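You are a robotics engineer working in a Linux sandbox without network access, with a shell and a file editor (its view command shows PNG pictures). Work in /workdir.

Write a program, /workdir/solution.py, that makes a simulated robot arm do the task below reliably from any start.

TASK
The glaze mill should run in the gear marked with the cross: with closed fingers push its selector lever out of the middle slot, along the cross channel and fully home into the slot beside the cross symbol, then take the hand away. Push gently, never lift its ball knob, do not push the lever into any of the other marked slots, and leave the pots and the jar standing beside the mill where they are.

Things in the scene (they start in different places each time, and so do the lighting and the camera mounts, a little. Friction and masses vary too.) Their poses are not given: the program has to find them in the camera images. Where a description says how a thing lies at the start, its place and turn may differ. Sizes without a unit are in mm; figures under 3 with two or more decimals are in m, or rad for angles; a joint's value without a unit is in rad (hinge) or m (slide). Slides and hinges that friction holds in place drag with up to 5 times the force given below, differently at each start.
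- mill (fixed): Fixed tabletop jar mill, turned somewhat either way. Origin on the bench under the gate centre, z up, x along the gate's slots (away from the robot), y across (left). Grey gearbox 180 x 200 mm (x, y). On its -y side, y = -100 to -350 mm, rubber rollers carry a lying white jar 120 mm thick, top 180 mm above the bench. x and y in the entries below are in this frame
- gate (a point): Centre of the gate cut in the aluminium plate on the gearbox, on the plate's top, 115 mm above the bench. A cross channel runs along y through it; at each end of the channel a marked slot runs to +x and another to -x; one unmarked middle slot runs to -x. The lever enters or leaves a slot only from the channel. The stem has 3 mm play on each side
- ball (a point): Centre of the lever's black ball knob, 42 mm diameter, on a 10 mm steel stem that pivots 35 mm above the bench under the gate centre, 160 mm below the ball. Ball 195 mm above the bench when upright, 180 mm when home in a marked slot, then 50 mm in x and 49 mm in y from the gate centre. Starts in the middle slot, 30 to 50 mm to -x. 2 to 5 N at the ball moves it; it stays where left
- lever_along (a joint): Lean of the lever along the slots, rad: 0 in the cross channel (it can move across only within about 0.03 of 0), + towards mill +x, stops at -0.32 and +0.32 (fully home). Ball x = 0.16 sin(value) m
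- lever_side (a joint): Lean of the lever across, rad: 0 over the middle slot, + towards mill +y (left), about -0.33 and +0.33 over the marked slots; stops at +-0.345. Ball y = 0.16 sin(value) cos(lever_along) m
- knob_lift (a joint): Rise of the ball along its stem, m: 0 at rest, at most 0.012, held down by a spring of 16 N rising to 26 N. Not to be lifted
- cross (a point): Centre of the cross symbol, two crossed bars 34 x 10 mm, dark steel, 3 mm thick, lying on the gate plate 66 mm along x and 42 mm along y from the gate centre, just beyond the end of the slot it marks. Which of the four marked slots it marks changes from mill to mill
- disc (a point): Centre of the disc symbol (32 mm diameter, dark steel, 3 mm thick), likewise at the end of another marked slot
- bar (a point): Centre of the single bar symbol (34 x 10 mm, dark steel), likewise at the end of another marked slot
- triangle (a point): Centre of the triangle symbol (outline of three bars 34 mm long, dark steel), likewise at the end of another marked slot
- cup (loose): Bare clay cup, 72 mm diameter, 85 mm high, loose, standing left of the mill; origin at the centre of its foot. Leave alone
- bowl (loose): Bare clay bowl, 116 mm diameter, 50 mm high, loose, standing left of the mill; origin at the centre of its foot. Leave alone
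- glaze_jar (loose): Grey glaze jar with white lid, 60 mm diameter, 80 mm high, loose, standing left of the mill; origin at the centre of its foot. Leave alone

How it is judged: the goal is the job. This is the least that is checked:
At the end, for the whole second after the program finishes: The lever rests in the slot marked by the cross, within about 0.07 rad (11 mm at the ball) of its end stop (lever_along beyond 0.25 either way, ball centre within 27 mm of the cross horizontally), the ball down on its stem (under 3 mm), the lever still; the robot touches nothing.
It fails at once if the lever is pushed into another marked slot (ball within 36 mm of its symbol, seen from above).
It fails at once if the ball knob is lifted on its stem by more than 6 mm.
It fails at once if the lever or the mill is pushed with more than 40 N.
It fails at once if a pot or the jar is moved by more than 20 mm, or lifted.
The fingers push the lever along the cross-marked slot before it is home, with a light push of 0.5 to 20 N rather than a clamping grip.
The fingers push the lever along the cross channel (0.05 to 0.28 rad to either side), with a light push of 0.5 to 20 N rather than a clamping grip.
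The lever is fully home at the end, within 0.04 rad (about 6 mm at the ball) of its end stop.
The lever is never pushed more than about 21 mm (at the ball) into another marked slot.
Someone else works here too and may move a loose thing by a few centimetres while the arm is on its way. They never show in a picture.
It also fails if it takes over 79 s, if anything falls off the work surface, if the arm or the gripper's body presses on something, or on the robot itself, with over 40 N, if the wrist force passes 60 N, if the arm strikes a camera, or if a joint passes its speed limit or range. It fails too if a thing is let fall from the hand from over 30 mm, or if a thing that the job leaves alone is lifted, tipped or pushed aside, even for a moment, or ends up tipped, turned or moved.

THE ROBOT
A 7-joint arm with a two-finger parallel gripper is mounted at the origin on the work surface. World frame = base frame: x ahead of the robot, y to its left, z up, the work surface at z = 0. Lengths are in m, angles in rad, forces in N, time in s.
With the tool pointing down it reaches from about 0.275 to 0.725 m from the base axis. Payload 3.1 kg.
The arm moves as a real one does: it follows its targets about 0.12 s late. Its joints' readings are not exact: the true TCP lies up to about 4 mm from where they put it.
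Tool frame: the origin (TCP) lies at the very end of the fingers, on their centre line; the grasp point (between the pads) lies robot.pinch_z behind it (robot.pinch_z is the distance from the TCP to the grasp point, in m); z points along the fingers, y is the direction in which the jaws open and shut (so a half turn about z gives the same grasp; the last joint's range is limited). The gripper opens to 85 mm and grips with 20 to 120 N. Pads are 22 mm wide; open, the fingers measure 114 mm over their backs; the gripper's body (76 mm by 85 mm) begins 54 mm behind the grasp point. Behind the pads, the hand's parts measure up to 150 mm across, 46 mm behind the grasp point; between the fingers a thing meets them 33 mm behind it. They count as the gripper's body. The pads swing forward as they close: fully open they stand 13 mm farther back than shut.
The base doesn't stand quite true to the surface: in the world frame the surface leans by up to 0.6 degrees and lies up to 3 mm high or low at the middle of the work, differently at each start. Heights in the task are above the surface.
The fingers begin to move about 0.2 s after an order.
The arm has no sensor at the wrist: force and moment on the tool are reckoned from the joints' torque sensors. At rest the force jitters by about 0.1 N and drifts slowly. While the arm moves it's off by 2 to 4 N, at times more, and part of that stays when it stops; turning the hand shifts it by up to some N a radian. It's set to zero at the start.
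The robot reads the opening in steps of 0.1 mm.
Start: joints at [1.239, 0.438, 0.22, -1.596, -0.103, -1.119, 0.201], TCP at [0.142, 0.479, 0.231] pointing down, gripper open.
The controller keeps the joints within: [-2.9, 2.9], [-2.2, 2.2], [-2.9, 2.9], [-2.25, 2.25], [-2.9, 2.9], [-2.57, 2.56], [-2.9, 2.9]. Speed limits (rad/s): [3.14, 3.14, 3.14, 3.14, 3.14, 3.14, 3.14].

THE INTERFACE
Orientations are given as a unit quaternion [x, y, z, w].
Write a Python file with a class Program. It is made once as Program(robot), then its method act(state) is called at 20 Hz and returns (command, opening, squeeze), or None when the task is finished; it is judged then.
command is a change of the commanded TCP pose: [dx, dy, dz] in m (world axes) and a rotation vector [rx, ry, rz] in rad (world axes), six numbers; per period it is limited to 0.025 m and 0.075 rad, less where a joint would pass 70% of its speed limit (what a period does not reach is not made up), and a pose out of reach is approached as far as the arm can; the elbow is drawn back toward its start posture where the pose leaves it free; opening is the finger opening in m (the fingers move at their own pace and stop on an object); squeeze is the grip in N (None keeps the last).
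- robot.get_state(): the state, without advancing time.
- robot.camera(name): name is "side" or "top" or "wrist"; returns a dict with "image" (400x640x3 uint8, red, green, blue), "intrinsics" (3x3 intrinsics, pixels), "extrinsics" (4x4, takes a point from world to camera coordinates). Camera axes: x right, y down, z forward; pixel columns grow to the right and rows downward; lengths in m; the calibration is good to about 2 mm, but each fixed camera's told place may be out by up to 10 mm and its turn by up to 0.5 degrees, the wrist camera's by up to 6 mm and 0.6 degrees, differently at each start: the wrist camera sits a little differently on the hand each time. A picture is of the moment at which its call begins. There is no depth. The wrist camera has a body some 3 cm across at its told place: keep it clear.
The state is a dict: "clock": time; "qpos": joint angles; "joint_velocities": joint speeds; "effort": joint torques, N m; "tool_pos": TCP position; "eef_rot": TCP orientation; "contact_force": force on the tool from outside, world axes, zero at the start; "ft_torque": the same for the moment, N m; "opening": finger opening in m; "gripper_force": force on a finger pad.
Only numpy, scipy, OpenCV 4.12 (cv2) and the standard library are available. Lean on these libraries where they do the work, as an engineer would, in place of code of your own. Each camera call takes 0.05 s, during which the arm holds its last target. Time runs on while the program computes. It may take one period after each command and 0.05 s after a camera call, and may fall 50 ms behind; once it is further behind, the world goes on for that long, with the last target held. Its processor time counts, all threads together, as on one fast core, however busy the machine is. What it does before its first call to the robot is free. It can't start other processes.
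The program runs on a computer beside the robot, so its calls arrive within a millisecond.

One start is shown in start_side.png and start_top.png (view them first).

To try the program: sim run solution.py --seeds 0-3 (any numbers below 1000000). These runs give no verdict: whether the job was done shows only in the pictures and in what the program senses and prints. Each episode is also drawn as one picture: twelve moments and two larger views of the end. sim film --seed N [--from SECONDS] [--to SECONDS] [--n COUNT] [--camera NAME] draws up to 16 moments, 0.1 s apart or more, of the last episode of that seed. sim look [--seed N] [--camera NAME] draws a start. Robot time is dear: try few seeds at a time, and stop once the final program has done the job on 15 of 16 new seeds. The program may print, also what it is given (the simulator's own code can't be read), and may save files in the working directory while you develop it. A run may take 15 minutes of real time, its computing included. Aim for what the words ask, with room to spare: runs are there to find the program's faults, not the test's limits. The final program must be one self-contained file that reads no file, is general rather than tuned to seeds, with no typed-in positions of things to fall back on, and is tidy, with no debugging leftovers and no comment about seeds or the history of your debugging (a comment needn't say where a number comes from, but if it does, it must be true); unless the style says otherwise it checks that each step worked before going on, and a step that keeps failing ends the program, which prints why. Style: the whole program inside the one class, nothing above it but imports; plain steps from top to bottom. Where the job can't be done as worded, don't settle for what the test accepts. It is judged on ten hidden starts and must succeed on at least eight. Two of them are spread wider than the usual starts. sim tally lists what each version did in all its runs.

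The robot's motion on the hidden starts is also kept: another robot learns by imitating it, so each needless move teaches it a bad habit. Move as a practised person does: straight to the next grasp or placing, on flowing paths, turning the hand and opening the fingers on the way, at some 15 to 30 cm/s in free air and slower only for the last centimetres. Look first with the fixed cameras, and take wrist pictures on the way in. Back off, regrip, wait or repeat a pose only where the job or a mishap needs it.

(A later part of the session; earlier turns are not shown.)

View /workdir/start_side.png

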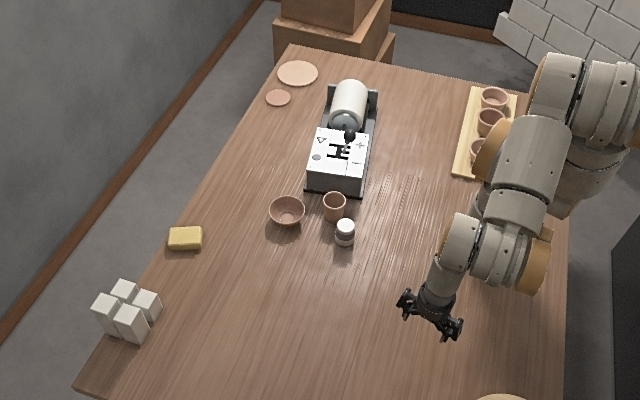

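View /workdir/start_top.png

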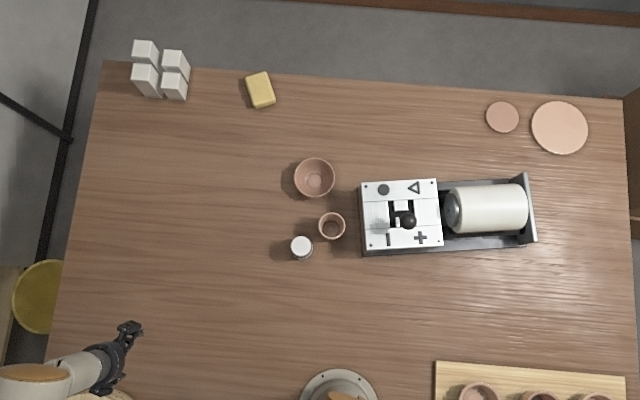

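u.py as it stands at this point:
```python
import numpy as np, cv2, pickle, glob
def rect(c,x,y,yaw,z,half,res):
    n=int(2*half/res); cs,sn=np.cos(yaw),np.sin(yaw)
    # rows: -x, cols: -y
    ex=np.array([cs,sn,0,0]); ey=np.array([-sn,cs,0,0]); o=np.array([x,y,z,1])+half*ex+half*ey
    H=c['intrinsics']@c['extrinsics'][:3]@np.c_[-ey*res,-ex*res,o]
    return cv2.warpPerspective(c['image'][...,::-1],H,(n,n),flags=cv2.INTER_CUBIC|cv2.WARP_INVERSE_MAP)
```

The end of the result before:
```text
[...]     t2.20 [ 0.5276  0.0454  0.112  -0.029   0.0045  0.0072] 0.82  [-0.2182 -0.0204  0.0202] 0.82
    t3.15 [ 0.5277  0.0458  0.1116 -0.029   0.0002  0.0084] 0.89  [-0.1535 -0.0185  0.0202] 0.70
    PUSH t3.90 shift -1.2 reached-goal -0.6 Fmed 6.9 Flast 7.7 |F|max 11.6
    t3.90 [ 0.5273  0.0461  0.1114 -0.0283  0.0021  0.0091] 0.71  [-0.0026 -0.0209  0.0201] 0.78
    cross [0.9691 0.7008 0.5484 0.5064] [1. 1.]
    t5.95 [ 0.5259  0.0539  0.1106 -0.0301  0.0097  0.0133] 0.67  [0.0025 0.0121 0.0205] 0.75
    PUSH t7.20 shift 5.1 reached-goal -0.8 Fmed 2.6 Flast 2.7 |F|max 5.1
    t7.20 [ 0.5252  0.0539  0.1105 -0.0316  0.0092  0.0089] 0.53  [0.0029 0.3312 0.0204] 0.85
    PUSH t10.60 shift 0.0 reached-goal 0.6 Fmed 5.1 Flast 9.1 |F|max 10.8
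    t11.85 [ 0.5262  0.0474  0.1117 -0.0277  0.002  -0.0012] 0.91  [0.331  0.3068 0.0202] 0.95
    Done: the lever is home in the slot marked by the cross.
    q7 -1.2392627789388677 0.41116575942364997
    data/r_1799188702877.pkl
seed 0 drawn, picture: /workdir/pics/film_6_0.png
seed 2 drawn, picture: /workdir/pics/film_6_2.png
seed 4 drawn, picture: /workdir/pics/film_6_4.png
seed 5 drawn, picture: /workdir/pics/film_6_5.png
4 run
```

```bash
cd /workdir; cat > fl.py <<'E'
from u import *
import sys
from scipy.spatial.transform import Rotation as R
np.set_printoptions(precision=1,suppress=True,linewidth=150)
for n in sys.argv[1:]:
    log,p=pickle.load(open(n,'rb')); print(n)
    F=np.array([l[0]['contact_force'] for l in log]); k=np.linalg.norm(F-np.median(F,0),axis=1).argmax()
    g=log[-1][2]; M=R.from_euler('z',-log[-1][3])
    for s,c,_,y,ph in log[k-14:k+10]: print('%.2f'%s['clock'],M.apply(c[:3]-g)*1e3,'%.0f'%np.degrees(c[3]-y),M.apply(s['tool_pos']-g)*1e3,M.apply(s['contact_force']),ph)
E
python3 fl.py data/r_1799188706926.pkl data/r_1799188705203.pkl data/r_1799188702877.pkl data/r_1799188704267.pkl
```

View /workdir/pics/film_6_2.png

```text
data/r_1799188706926.pkl
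10.55 [-22.4 -51.7  51.1] 0 [-18.3 -52.9  53.2] [ 2.9 -5.1  3.3] push
10.60 [-22.8 -51.7  51. ] 0 [-18.7 -52.8  53.1] [ 2.8 -5.3  3.1] push
10.65 [-23.2 -51.7  51. ] 0 [-19.1 -52.8  53. ] [ 3.2 -4.9  3.5] push
10.70 [-23.6 -51.7  50.9] 0 [-19.5 -52.8  53. ] [ 3.6 -4.5  3.6] push
10.75 [-24.  -51.7  50.8] 0 [-19.9 -52.8  52.8] [ 3.5 -4.7  3.4] push
10.80 [-24.4 -51.7  50.7] 0 [-20.3 -52.8  52.7] [ 3.4 -4.7  3.7] push
10.85 [-25.2 -51.7  50.7] 0 [-20.7 -52.7  52.6] [ 3.3 -5.1  3.5] 
10.90 [-27.4 -51.7  51.1] 0 [-21.2 -52.7  52.5] [ 3.5 -5.1  3.6] 
10.95 [-30.8 -51.7  52.6] 0 [-21.7 -52.6  52.3] [ 3.7 -5.2  3.3] 
11.00 [-34.5 -51.7  56.3] 0 [-22.7 -52.5  52.2] [ 4.2 -5.4  2.7] 
11.05 [-38.  -51.7  62.1] 0 [-24.5 -52.3  52.3] [ 6.2 -3.9 -2.3] 
11.10 [-40.8 -51.7  69.8] 0 [-26.1 -51.3  53.2] [ 16.   -1.7 -14.4] 
11.15 [-43.  -51.7  79.3] 0 [-27.5 -50.7  56.3] [ 18.6  -2.6 -16.7] 
11.20 [-44.6 -51.7  90.4] 0 [-29.3 -51.3  61.4] [ 19.8  -9.4 -22.4] 
11.25 [-45.5 -51.7 102.2] 0 [-31.3 -52.3  68.3] [ 28.7  -8.7 -33. ] 
11.30 [-45.8 -51.7 113.1] 0 [-34.2 -52.3  77. ] [25.8 -0.3 -1.3] 
11.35 [-45.7 -51.7 123.1] 0 [-45.5 -52.9  86.1] [-8.9 -1.9 -2.2] 
11.40 [-45.4 -51.7 132.3] 0 [-47.5 -53.3  97. ] [-1.8 -1.  -0.6] 
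11.45 [-44.8 -51.7 140.6] 0 [-47.3 -53.5 108.5] [-3.1 -3.3 -0.4] 
11.50 [-44.1 -51.7 148. ] 0 [-46.4 -51.8 119.3] [-1.  -2.1 -0.2] 
11.55 [-43.4 -51.7 154.5] 0 [-46.  -50.8 128.8] [-2.4 -1.5 -0.2] 
11.60 [-42.7 -51.7 160.2] 0 [-45.5 -50.5 137.4] [-2.1 -0.9 -0.6] 
11.65 [-42.  -51.7 164.9] 0 [-45.  -50.4 144.9] [-1.4 -2.1 -0.4] 
11.70 [-41.3 -51.7 168.8] 0 [-44.4 -50.5 151.6] [-1.6 -2.9 -0. ] 
data/r_1799188705203.pkl
10.65 [ 19.4 -52.   51.6] 0 [ 17.8 -51.   51.7] [ 3.  -4.4  0.8] push
10.70 [ 19.8 -52.   51.5] 0 [ 18.3 -51.1  51.6] [ 2.6 -3.6  0.3] push
10.75 [ 20.2 -52.   51.4] 0 [ 18.7 -51.4  51.5] [ 1.6 -3.2  0.2] push
10.80 [ 20.6 -52.   51.3] 0 [ 19.1 -51.6  51.3] [ 1.1 -2.6  0.1] push
10.85 [ 19.4 -52.   51.3] 0 [ 19.4 -51.8  51.2] [-1.  -1.8  1.6] push
10.90 [ 20.1 -52.   51.3] 0 [ 19.5 -52.   51.1] [-2.9 -0.9  2.9] 
10.95 [ 22.2 -52.   51.7] 0 [ 19.6 -52.3  50.9] [-4.2  0.6  3.8] 
11.00 [ 25.4 -52.   53.1] 0 [ 19.6 -52.4  51. ] [-4.   1.9  2.2] 
11.05 [ 28.9 -52.   56.5] 0 [ 19.6 -52.3  51. ] [-5.5  1.5  2. ] 
11.10 [ 31.8 -52.   62.1] 0 [ 19.8 -52.4  51.1] [-9.   1.5 -0. ] 
11.15 [ 33.5 -52.   69.7] 0 [ 19.9 -52.3  51.5] [-12.8   2.1  -8.3] 
11.20 [ 33.8 -52.   78.8] 0 [ 20.5 -52.5  53. ] [-15.   -0.1 -11.9] 
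11.25 [ 32.6 -52.   89.3] 0 [ 22.  -53.1  56.8] [-15.8  -1.7 -14.6] 
11.30 [ 29.5 -52.  100.8] 0 [ 23.7 -53.2  61.6] [-12.5  -2.  -19.6] 
11.35 [ 24.7 -52.  112.5] 0 [ 24.1 -53.6  67.2] [-10.5  -3.7 -22.1] 
11.40 [ 19. -52. 123.] 0 [ 28.3 -54.8  78.3] [ 8.2 -5.9 -2.6] 
11.45 [ 12.8 -52.  132.2] 0 [ 31.1 -55.4  92.4] [11.3 -7.  -0.4] 
11.50 [  6.4 -52.  140.2] 0 [ 28.2 -54.7 104.6] [10.1 -4.7 -0.7] 
11.55 [ -0.1 -52.  147.1] 0 [ 23.5 -55.6 116.1] [ 8.5 -5.4 -1.1] 
11.60 [ -6.3 -52.  153. ] 0 [ 19.8 -56.2 127. ] [ 9.7 -7.4  0.6] 
11.65 [-12.3 -52.  158.1] 0 [ 14.7 -54.8 136.5] [10.2 -6.1  0.5] 
11.70 [-17.8 -52.  162.3] 0 [  8.4 -53.6 144.2] [10.1 -5.  -0.2] 
11.75 [-22.8 -52.  165.9] 0 [  1.9 -53.8 150.5] [ 9.8 -6.4 -0.5] 
11.80 [-27.2 -52.  168.9] 0 [ -4.3 -54.1 155.8] [10.1 -5.1 -0.8] 
data/r_1799188702877.pkl
10.30 [19.8 52.  51.4] -0 [17.5 53.8 50.8] [-0.9  0.9  0.6] push
10.35 [20.2 52.  51.3] -0 [17.8 53.8 50.7] [-1.3  1.1  1.2] push
10.40 [20.6 52.  51.3] -0 [18.1 53.8 50.6] [-1.5  1.   1.3] push
10.45 [21.  52.  51.2] -0 [18.4 53.8 50.5] [-2.1  1.5  1.6] push
10.50 [21.4 52.  51.1] -0 [18.7 53.8 50.4] [-2.8  2.1  2.4] push
10.55 [18.8 52.  51.1] -0 [18.8 53.8 50.3] [-4.   2.   3.6] push
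10.60 [19.5 52.  51.1] -0 [19.  53.9 50.3] [-5.3  2.   4.8] 
10.65 [21.6 52.  51.4] -0 [19.  53.9 50.2] [-6.5  1.8  6.2] 
10.70 [24.8 52.  52.9] -0 [19.1 54.  50.2] [-7.   1.1  6.7] 
10.75 [28.3 52.  56.3] -0 [19.2 54.  50.1] [-8.5  1.2  8.3] 
10.80 [31.2 52.  61.8] -0 [19.1 53.9 50.2] [-8.   2.3  6.8] 
10.85 [33.  52.  69.4] -0 [19.2 53.7 50.9] [-10.3   0.6  -3.2] 
10.90 [33.3 52.  78.5] -0 [19.5 52.8 52. ] [-12.5  -2.5 -13.5] 
10.95 [32.1 52.  88.9] -0 [20.8 52.1 55.4] [-13.3  -2.7 -16.1] 
11.00 [ 29.1  52.  100.5] -0 [22.2 52.6 60.1] [-14.    0.8 -19.2] 
11.05 [ 24.3  52.  112.2] -0 [21.7 53.4 65.4] [-14.    2.1 -13.4] 
11.10 [ 18.7  52.  122.7] -0 [26.  53.6 76.6] [ 3.1  0.5 -1.8] 
11.15 [ 12.5  52.  131.8] -0 [28.4 52.4 90.4] [ 6.  -1.7  0. ] 
11.20 [  6.2  52.  139.8] -0 [ 25.9  51.3 102.9] [ 5.7 -1.8  0.1] 
11.25 [ -0.2  52.  146.8] -0 [ 22.4  50.6 115.1] [ 4.4 -1.8  0.3] 
11.30 [ -6.5  52.  152.7] -0 [ 18.9  49.9 126.5] [ 5.2 -0.4  0.1] 
11.35 [-12.4  52.  157.8] -0 [ 13.5  48.9 135.6] [ 5.5 -1.9 -0.8] 
11.40 [-17.9  52.  162.1] -0 [  7.   49.3 142.8] [ 3.8 -1.3 -0.1] 
11.45 [-22.9  52.  165.6] -0 [  0.6  50.3 149. ] [ 4.4 -1.3  0.6] 
data/r_1799188704267.pkl
10.60 [-22.   51.8  51.2] -0 [-19.9  57.9  54.5] [5.7 2.1 1.7] push
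10.65 [-22.4  51.8  51.1] -0 [-20.3  57.9  54.4] [5.8 2.  1.6] push
10.70 [-22.8  51.8  51. ] -0 [-20.7  57.9  54.3] [5.8 2.2 1.6] push
10.75 [-23.2  51.8  50.9] -0 [-21.1  57.9  54.3] [5.4 2.3 1.4] push
10.80 [-23.6  51.8  50.9] -0 [-21.5  57.9  54.2] [5.6 2.  1.7] push
10.85 [-24.   51.8  50.8] -0 [-21.9  57.9  54.1] [5.5 2.2 1.7] push
10.90 [-24.4  51.8  50.7] -0 [-22.3  57.8  54. ] [5.3 2.6 2. ] push
10.95 [-25.1  51.8  50.7] -0 [-22.7  57.8  54. ] [5.7 2.7 2. ] 
11.00 [-27.4  51.8  51.1] -0 [-23.1  57.8  53.9] [5.8 2.6 1.9] 
11.05 [-30.7  51.8  52.6] -0 [-23.5  57.8  53.8] [6.1 2.5 2.2] 
11.10 [-34.5  51.8  56.3] -0 [-24.4  57.7  53.7] [6.5 2.6 1.2] 
11.15 [-37.9  51.8  62.1] -0 [-26.1  57.2  53.9] [ 8.   2.1 -2.9] 
11.20 [-40.8  51.8  69.8] -0 [-27.8  56.1  54.9] [ 15.4   1.9 -11.2] 
11.25 [-43.   51.8  79.3] -0 [-29.1  55.4  57.9] [ 18.2   4.4 -15.2] 
11.30 [-44.6  51.8  90.4] -0 [-30.3  55.9  62.8] [ 18.6   9.2 -19.1] 
11.35 [-45.5  51.8 102.2] -0 [-32.4  57.6  70.1] [18.6 15.1 -6.6] 
11.40 [-45.8  51.8 113.1] -0 [-37.8  56.8  79. ] [ 8.3 11.  -1. ] 
11.45 [-45.7  51.8 123.1] -0 [-44.   54.2  88.4] [-0.3  4.3 -0.9] 
11.50 [-45.3  51.8 132.3] -0 [-46.5  53.6  99.1] [ 1.2  3.9 -1.4] 
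11.55 [-44.8  51.8 140.6] -0 [-46.7  55.5 110.6] [ 0.8  4.9 -0.8] 
11.60 [-44.1  51.8 148. ] -0 [-46.3  57.  121.2] [ 1.1  5.3 -0.6] 
11.65 [-43.4  51.8 154.5] -0 [-45.9  57.2 130.8] [ 1.9  5.5 -0.7] 
11.70 [-42.7  51.8 160.1] -0 [-45.5  57.4 139.4] [1.5 4.6 0.1] 
11.75 [-42.   51.8 164.9] -0 [-45.   57.5 146.9] [1.6 4.9 0. ]
```

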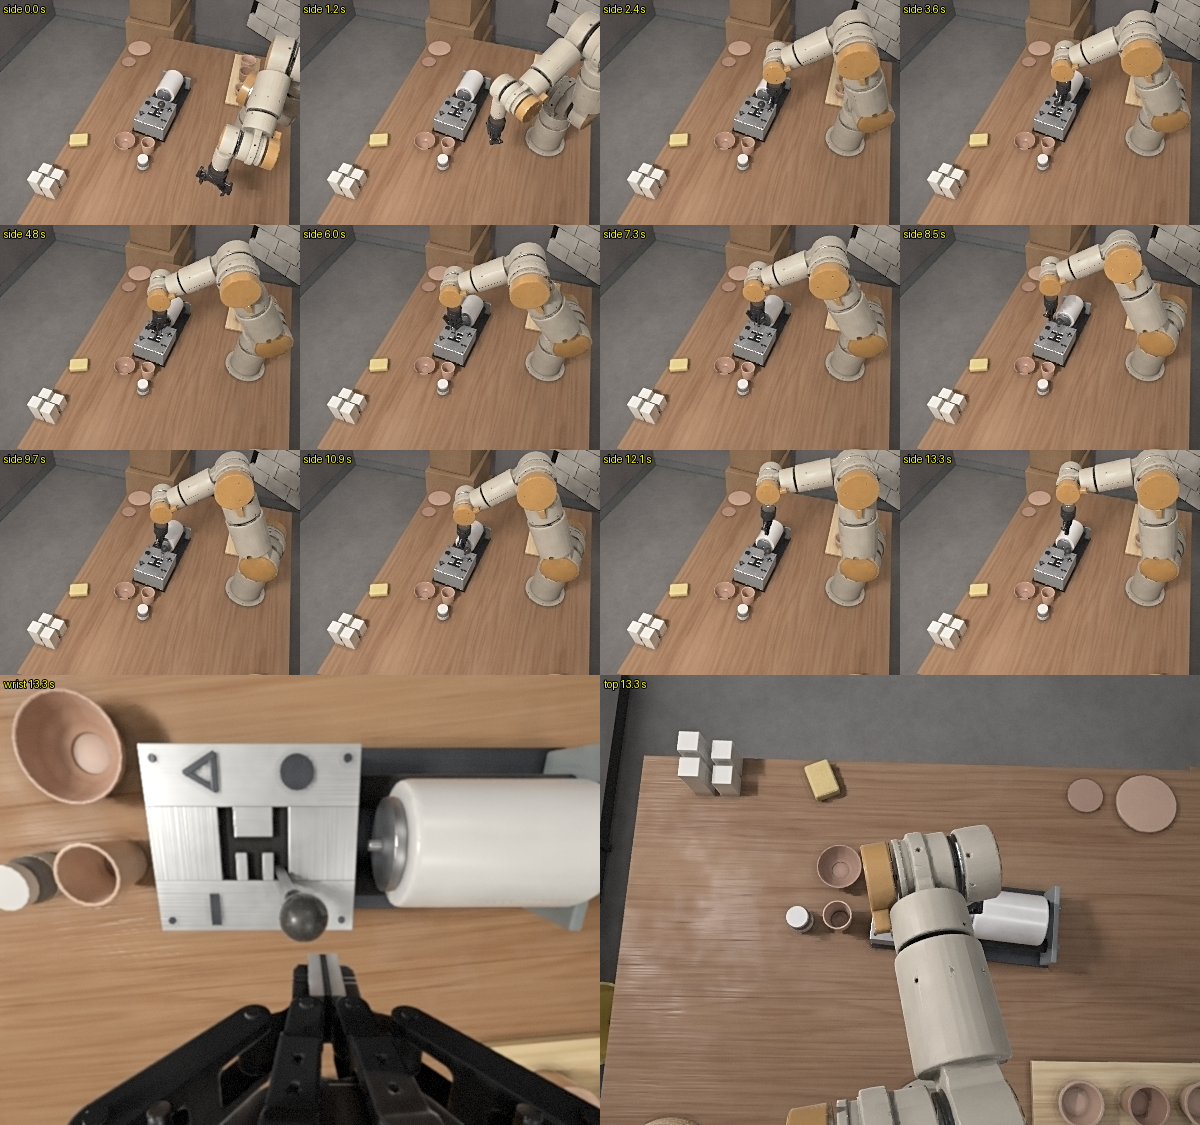

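```bash
cd /workdir; cat > tr.py <<'E'
from u import *
import sys
from scipy.spatial.transform import Rotation as R
np.set_printoptions(precision=1,suppress=True,linewidth=170)
log,p=pickle.load(open(sys.argv[1],'rb'))
g=log[-1][2]; M=R.from_euler('z',-log[-1][3])
for i in range(int(sys.argv[2]),len(log),int(sys.argv[3])):
    s,c,_,y,ph=log[i]; lag=.6*log[i-3][1]+.4*log[i-2][1]
    print('%.2f'%s['clock'],M.apply(c[:3]-g)*1e3,'%.0f'%np.degrees(c[3]-y),'err',M.apply(s['tool_pos']-lag[:3])*1e3,np.degrees((R.from_quat(s['eef_rot'])*R.from_euler('ZX',[lag[3],np.pi]).inv()).as_rotvec()),'F',M.apply(s['contact_force']),ph)
E
python3 tr.py data/r_1799188704267.pkl 30 3
python3 -c "
from u import *
I=[]
for n in ('r_1799188704267','r_1799188702877'):
  log,p=pickle.load(open('data/%s.pkl'%n,'rb')); I.append(np.hstack([q[1][0] for q in p[-4:-1]]))
cv2.imwrite('m.png',np.uint8(np.vstack(I)))"
```

View /workdir/m.png

```text
1.55 [-205.1   94.4  110.2] 21 err [-3.5 10.5  7.4] [ 0.4 -0.4  1.2] F [-0.7  3.8  0.3] 
1.70 [-180.2   62.4  101.3] 15 err [-4.1 10.1  7.5] [ 0.4 -0.4  1.2] F [ 0.4  4.7 -0.6] 
1.85 [-154.6   32.6   90.5] 9 err [-7.   8.2  6.4] [ 0.2 -0.1  1.1] F [ 0.1  4.4 -0. ] 
2.00 [-131.4    9.9   79.8] 4 err [-6.8  7.6  6.9] [ 0.1 -0.1  1. ] F [1.5 4.5 0.1] 
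2.20 [-110.7   -3.2   70. ] 1 err [-3.6 -0.   5.4] [-0.1 -0.1 -0.3] F [-1.   5.9  0.6] 
2.40 [-93.1  -6.7  62.2] 0 err [-0.6 -0.8  4.1] [ 0.1 -0.1 -0.6] F [1.9 4.  0.2] 
2.55 [-82.5  -7.2  57.4] 0 err [-3.8  2.4  4.9] [ 0.1 -0.  -0.2] F [ 0.1  4.8 -0.3] 
2.70 [-75.   -7.2  57.4] 0 err [-1.4  2.8  2.6] [ 0.1  0.  -0.1] F [-0.2  5.5  0. ] push
2.85 [-67.5  -7.2  59.2] 0 err [0.8 3.3 2.1] [ 0.1 -0.3 -0.1] F [1.2 5.5 0.4] push
3.00 [-60.   -7.2  61.6] 0 err [-2.   2.9  1.2] [ 0.   0.2 -0.1] F [-6.7  5.   4.2] push
3.20 [-52.5  -7.2  63. ] 0 err [0.8 2.9 2. ] [ 0.   0.1 -0.1] F [-5.5  5.3  5.1] push
3.35 [-45.   -7.2  64.7] 0 err [-1.6  2.7  1.8] [ 0.   0.1 -0.1] F [-6.2  6.   9.2] push
3.50 [-38.4  -7.2  66. ] 0 err [-1.2  2.9  1.8] [ 0.   0.1 -0.1] F [-4.5  5.6  6.2] push
3.65 [-34.3  -7.2  66.6] 0 err [-0.7  2.9  1.8] [ 0.   0.  -0.1] F [-4.   6.4  5.6] push
3.80 [-32.6  -7.2  66.9] 0 err [-0.   2.9  1.8] [ 0.   0.  -0.1] F [-5.1  6.2  5.4] push
4.00 [-34.9  -8.   66.9] 1 err [0.6 2.8 1.5] [ 0.   0.1 -0.1] F [-5.   6.2  6. ] 
4.15 [-40.  -13.   66.5] 8 err [2.9 3.6 0.4] [-0.   0.2 -0.7] F [-2.1  5.4  3.4] 
4.30 [-43.  -22.4  65.8] 20 err [ 3.   5.  -0.2] [-0.1  0.3 -1.9] F [ 1.6  4.  -0.5] 
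4.45 [-41.2 -31.9  65.2] 31 err [2.1 5.5 0.3] [-0.   0.3 -2.8] F [ 0.1  4.9 -0.1] 
4.60 [-36.1 -40.2  64.6] 43 err [1.  4.9 0.5] [-0.   0.3 -2.9] F [-0.2  4.3 -0. ] 
4.75 [-29.  -47.1  63.9] 55 err [1.  4.6 0.4] [-0.   0.2 -3. ] F [-0.4  2.9  1.1] 
4.90 [-20.4 -52.1  63.3] 66 err [1.8 4.6 0.4] [ 0.1 -0.1 -3. ] F [ 1.5  2.9 -0.4] 
5.05 [-10.9 -55.1  62.6] 78 err [-0.7  3.4  1.2] [ 0. -0. -3.] F [-0.2  1.9 -0.3] 
5.20 [ -3.2 -54.4  62.1] 87 err [-0.1  2.8  2.5] [ 0.  -0.2 -3. ] F [1.3 0.4 0.7] 
5.35 [ -0.7 -49.2  62. ] 90 err [0.7 1.5 2.1] [ 0.  -0.2 -2.3] F [ 1.  -0.3 -0.6] 
5.50 [ -0.7 -41.7  62. ] 90 err [ 1.9 -0.8  1.9] [ 0.  -0.1 -1.1] F [1.9 0.6 0.7] push
5.65 [ -0.7 -34.2  62.6] 90 err [2.2 0.  2. ] [ 0.1 -0.1 -0.2] F [ 1.4 -0.  -0.8] push
5.80 [ -0.7 -26.7  63.3] 90 err [ 1.7 -1.3  1.9] [-0.2 -0.  -0. ] F [ 2. -6. -3.] push
6.00 [ -0.7 -19.2  63.5] 90 err [1.9 0.6 2.1] [-0.3 -0.   0.1] F [ 1.9 -5.8 -2.4] push
6.15 [ -0.7 -11.7  63.7] 90 err [ 1.9 -2.   2.1] [-0.3 -0.   0. ] F [ 2.4 -7.2 -2.1] push
6.30 [-0.7 -4.2 63.5] 90 err [ 1.8 -1.8  2.1] [-0.3 -0.   0. ] F [ 2.  -7.4 -1. ] push
6.45 [-0.7  3.3 63. ] 90 err [ 1.8 -1.8  2.1] [-0.3 -0.   0. ] F [ 2.  -7.1 -2.3] push
6.60 [-0.7 10.6 62.1] 90 err [ 1.7 -1.9  2. ] [-0.3 -0.   0. ] F [ 2.3 -7.3 -2.3] push
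6.75 [-0.7 16.2 61.2] 90 err [ 1.6 -1.9  1.9] [-0.3  0.   0. ] F [ 3.6 -7.8 -3.5] push
6.90 [-0.7 19.3 60.6] 90 err [ 1.5 -1.3  1.8] [-0.3  0.   0.1] F [ 3.8 -8.  -4.2] push
7.05 [-0.7 20.5 60.4] 90 err [ 1.4 -0.7  1.7] [-0.3  0.   0.1] F [ 2.9 -8.  -4.3] push
7.20 [-0.6 17.8 60.3] 90 err [ 1.5 -1.6  1.8] [-0.4  0.   0. ] F [  2.8 -11.1  -2.3] 
7.40 [ 2.7 13.1 59.9] 85 err [1.2 1.1 1.9] [-0.3  0.   0.3] F [ 2.8 -5.2 -1.4] 
7.55 [11.2  9.3 59.1] 74 err [0.2 3.2 2.2] [-0.1 -0.   1.4] F [-0.1  0.1  0.4] 
7.70 [21.2  9.4 58.2] 62 err [-0.3  3.2  2.4] [-0.1 -0.1  2.5] F [ 0.3  0.9 -0.4] 
7.85 [30.3 13.6 57.3] 51 err [-0.4  2.   2. ] [-0.1 -0.   2.7] F [0.7 1.6 0. ] 
8.00 [38.1 20.1 56.4] 39 err [-0.3  1.4  1.7] [-0.1 -0.   2.8] F [ 0.5  3.  -0.4] 
8.15 [44.1 28.4 55.5] 28 err [-0.   1.   1.5] [-0.1 -0.   2.8] F [0.5 2.9 0.1] 
8.30 [48.  37.9 54.6] 16 err [0.3 0.8 1.3] [-0.1  0.   2.8] F [-0.5  3.6  0.7] 
8.45 [48.9 47.2 53.8] 5 err [0.8 0.6 1.1] [-0.1  0.   2.8] F [-0.1  3.5 -0.8] 
8.60 [45.3 51.5 53.4] 0 err [1.7 1.5 0.7] [-0.1  0.   2.5] F [ 1.1  4.  -0.1] 
8.75 [38.  51.8 53.4] -0 err [3.4 3.4 1. ] [-0.1  0.1  1.3] F [2.  4.3 0.4] push
8.90 [30.5 51.8 53.7] -0 err [ 2.   2.7 -2.1] [-0.2  0.4  0.2] F [2.1 4.7 0.7] push
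9.05 [23.  51.8 54.4] -0 err [2.8 1.3 0.9] [-0.1  0.1 -0.1] F [ 1.3  4.4 -0.1] push
9.20 [15.5 51.8 54.8] -0 err [4.1 1.  2.1] [-0.1 -0.1 -0.2] F [ 6.4  4.3 -3. ] push
9.35 [ 8.  51.8 54.9] -0 err [3.8 1.8 2.2] [-0.  -0.1 -0.1] F [ 6.   3.1 -1.6] push
9.50 [ 0.5 51.8 54.5] -0 err [4.  1.9 2.6] [-0.  -0.1 -0.1] F [ 6.5  3.4 -0.6] push
9.65 [-7.  51.8 53.8] -0 err [4.3 2.  2.9] [-0.  -0.2 -0.1] F [8.2 3.5 0.5] push
9.80 [-13.   51.8  53. ] -0 err [4.5 1.9 3.3] [-0.  -0.2 -0.1] F [7.8 3.1 1.1] push
9.95 [-16.6  51.8  52.3] -0 err [3.9 2.  3.5] [-0.  -0.2 -0.1] F [6.7 3.6 2.1] push
10.10 [-18.   51.8  52.1] -0 err [2.9 2.3 3.4] [ 0.  -0.2 -0.2] F [6.5 3.4 2.1] push
10.25 [-19.2  51.8  51.8] -0 err [1.7 3.3 3.1] [ 0.1 -0.1 -0.1] F [6.3 0.8 1.5] push
10.40 [-20.4  51.8  51.6] -0 err [1.3 4.8 3. ] [ 0.1 -0.1  0. ] F [5.5 1.2 1.6] push
10.55 [-21.6  51.8  51.3] -0 err [1.  6.1 3. ] [ 0.1 -0.1  0.2] F [5.5 2.3 2. ] push
10.70 [-22.8  51.8  51. ] -0 err [1.  6.1 3.1] [ 0.1 -0.1  0.2] F [5.8 2.2 1.6] push
10.85 [-24.   51.8  50.8] -0 err [1.  6.1 3.1] [ 0.1 -0.1  0.2] F [5.5 2.2 1.7] push
11.00 [-27.4  51.8  51.1] -0 err [1.1 6.  3.1] [ 0.1 -0.1  0.2] F [5.8 2.6 1.9] 
11.15 [-37.9  51.8  62.1] -0 err [2.7 5.5 2.2] [ 0.1 -0.1  0.1] F [ 8.   2.1 -2.9] 
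11.30 [-44.6  51.8  90.4] -0 err [ 8.8  4.1 -2.3] [ 0.2 -0.7 -0. ] F [ 18.6   9.2 -19.1] 
11.45 [-45.7  51.8 123.1] -0 err [ 1.   2.4 -6.7] [-0.1  0.  -0. ] F [-0.3  4.3 -0.9] 
11.60 [-44.1  51.8 148. ] -0 err [-0.7  5.2 -5.6] [-0.  -0.1  0.3] F [ 1.1  5.3 -0.6] 
11.75 [-42.   51.8 164.9] -0 err [-1.2  5.7 -3.7] [ 0.  -0.1  0.3] F [1.6 4.9 0. ] 
11.90 [-40.3  51.8 173.9] -0 err [-1.7  6.3 -2.2] [ 0.1 -0.1  0.3] F [1.4 4.7 0.5] 
12.05 [-40.   51.8 175.7] -0 err [-0.7  5.6 -0.2] [ 0.2 -0.   0.1] F [ 1.6  5.1 -0.1]
```

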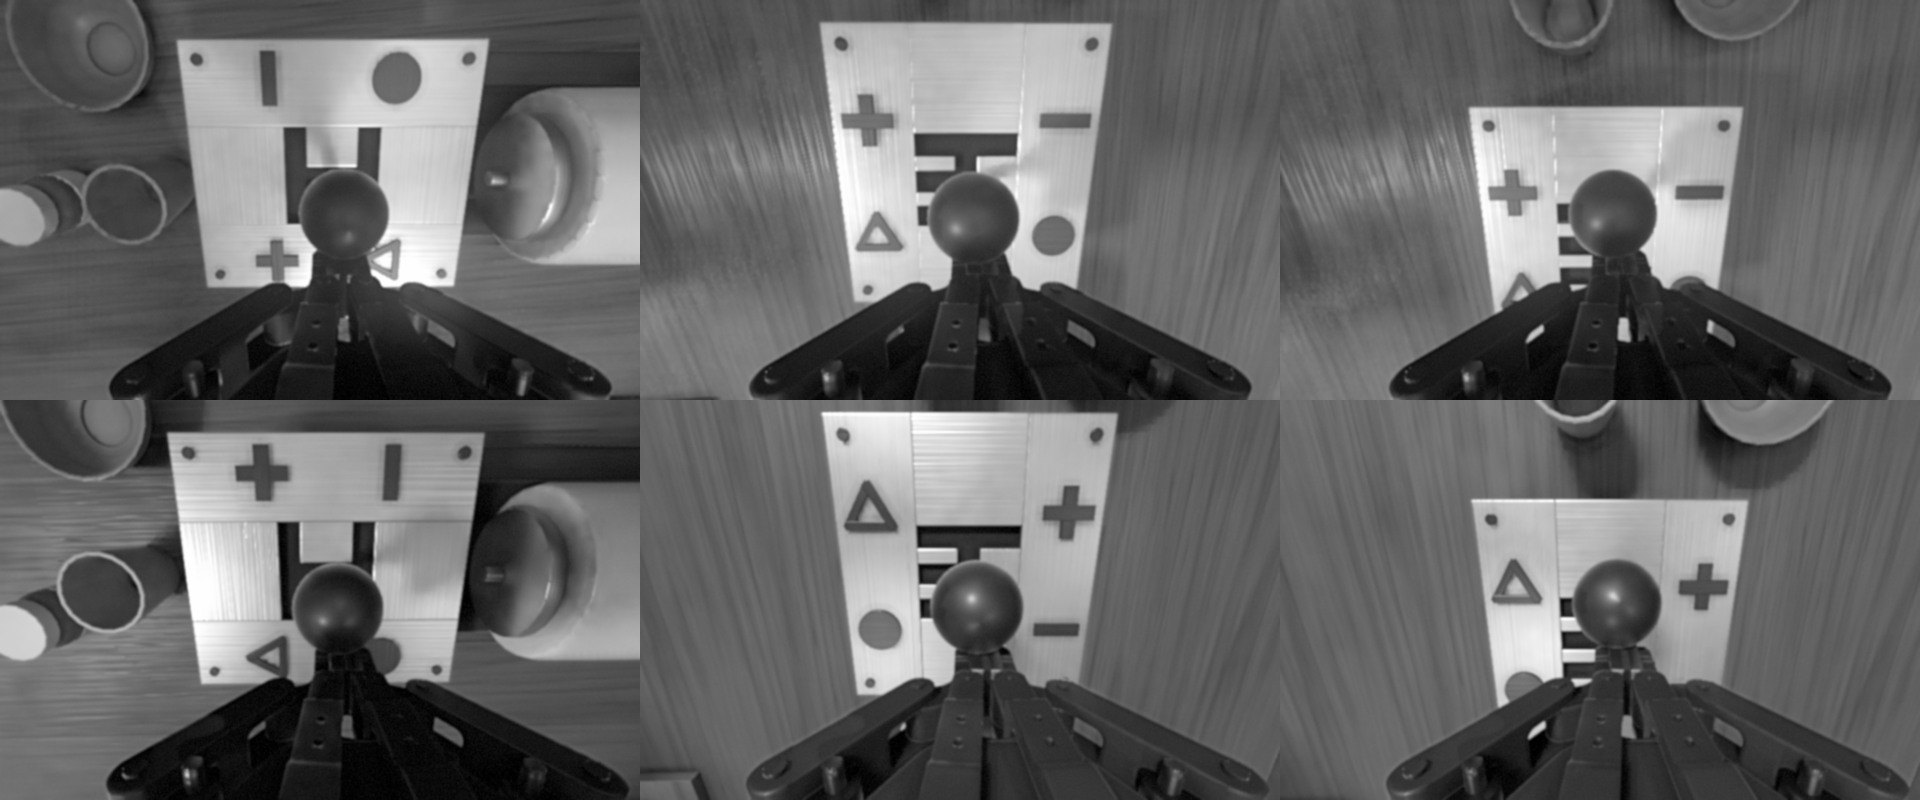

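```bash
cd /workdir; cat > dr.py <<'E'
from u import *
import sys
from scipy.spatial.transform import Rotation as R
O=[]
for n in sys.argv[1:]:
    log,p=pickle.load(open(n,'rb')); M=R.from_euler('z',-log[-1][3])
    t=np.array([l[0]['clock'] for l in log]); c=np.array([l[1][:3] for l in log]); m=np.array([l[0]['tool_pos'] for l in log])
    tc=np.r_[t[1:],t[-1]+.05]
    e=M.apply(m-np.column_stack([np.interp(t-.12,tc,k) for k in c.T]))*1e3
    F=M.apply([l[0]['contact_force'] for l in log])
    im=np.full((240,1800,3),255,np.uint8)
    for o,D,k in ((0,e,10),(900,F,5)):
        for v in range(-20,21,5): cv2.line(im,(o,120-v*k),(o+880,120-v*k),(200,)*3 if v else (0,0,0))
        for j,col in enumerate(((0,0,255),(0,160,0),(255,0,0))): cv2.polylines(im,[np.int32(np.c_[o+t*68,120-D[:,j]*k])],False,col,1,cv2.LINE_AA)
        for l in log:
            if l[4]: cv2.circle(im,(int(o+l[0]['clock']*68),234),2,(0,0,0),-1)
    O.append(im)
cv2.imwrite('m.png',np.vstack(O))
E
python3 dr.py data/r_*; python3 -c "
from u import *
np.set_printoptions(precision=4,suppress=True,linewidth=170)
log,p=pickle.load(open('data/r_1799188704267.pkl','rb'))
for l in log[::2]:
  if 9.8<l[0]['clock']<10.9: print('%.2f'%l[0]['clock'],l[0]['qpos'])"
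```

View /workdir/m.png

```text
9.85 [ 0.2527  0.6299  0.1036 -1.4757 -0.0729 -1.0361  0.4554]
9.95 [ 0.2543  0.6222  0.1047 -1.4918 -0.073  -1.0279  0.459 ]
10.05 [ 0.2546  0.6163  0.1066 -1.5039 -0.0731 -1.0217  0.4623]
10.15 [ 0.2545  0.6124  0.1092 -1.5122 -0.0733 -1.018   0.4651]
10.25 [ 0.2543  0.6098  0.1124 -1.5179 -0.0752 -1.0158  0.4677]
10.35 [ 0.2544  0.6075  0.1158 -1.5227 -0.0775 -1.0135  0.4702]
10.45 [ 0.2544  0.6051  0.1194 -1.5275 -0.0794 -1.0113  0.4727]
10.55 [ 0.2539  0.6027  0.1229 -1.532  -0.081  -1.0092  0.4752]
10.65 [ 0.2524  0.6004  0.1259 -1.5365 -0.0829 -1.0071  0.4775]
10.75 [ 0.2509  0.5982  0.1287 -1.5409 -0.0847 -1.0051  0.4797]
10.85 [ 0.2496  0.596   0.1315 -1.5453 -0.0864 -1.0031  0.4818]
```

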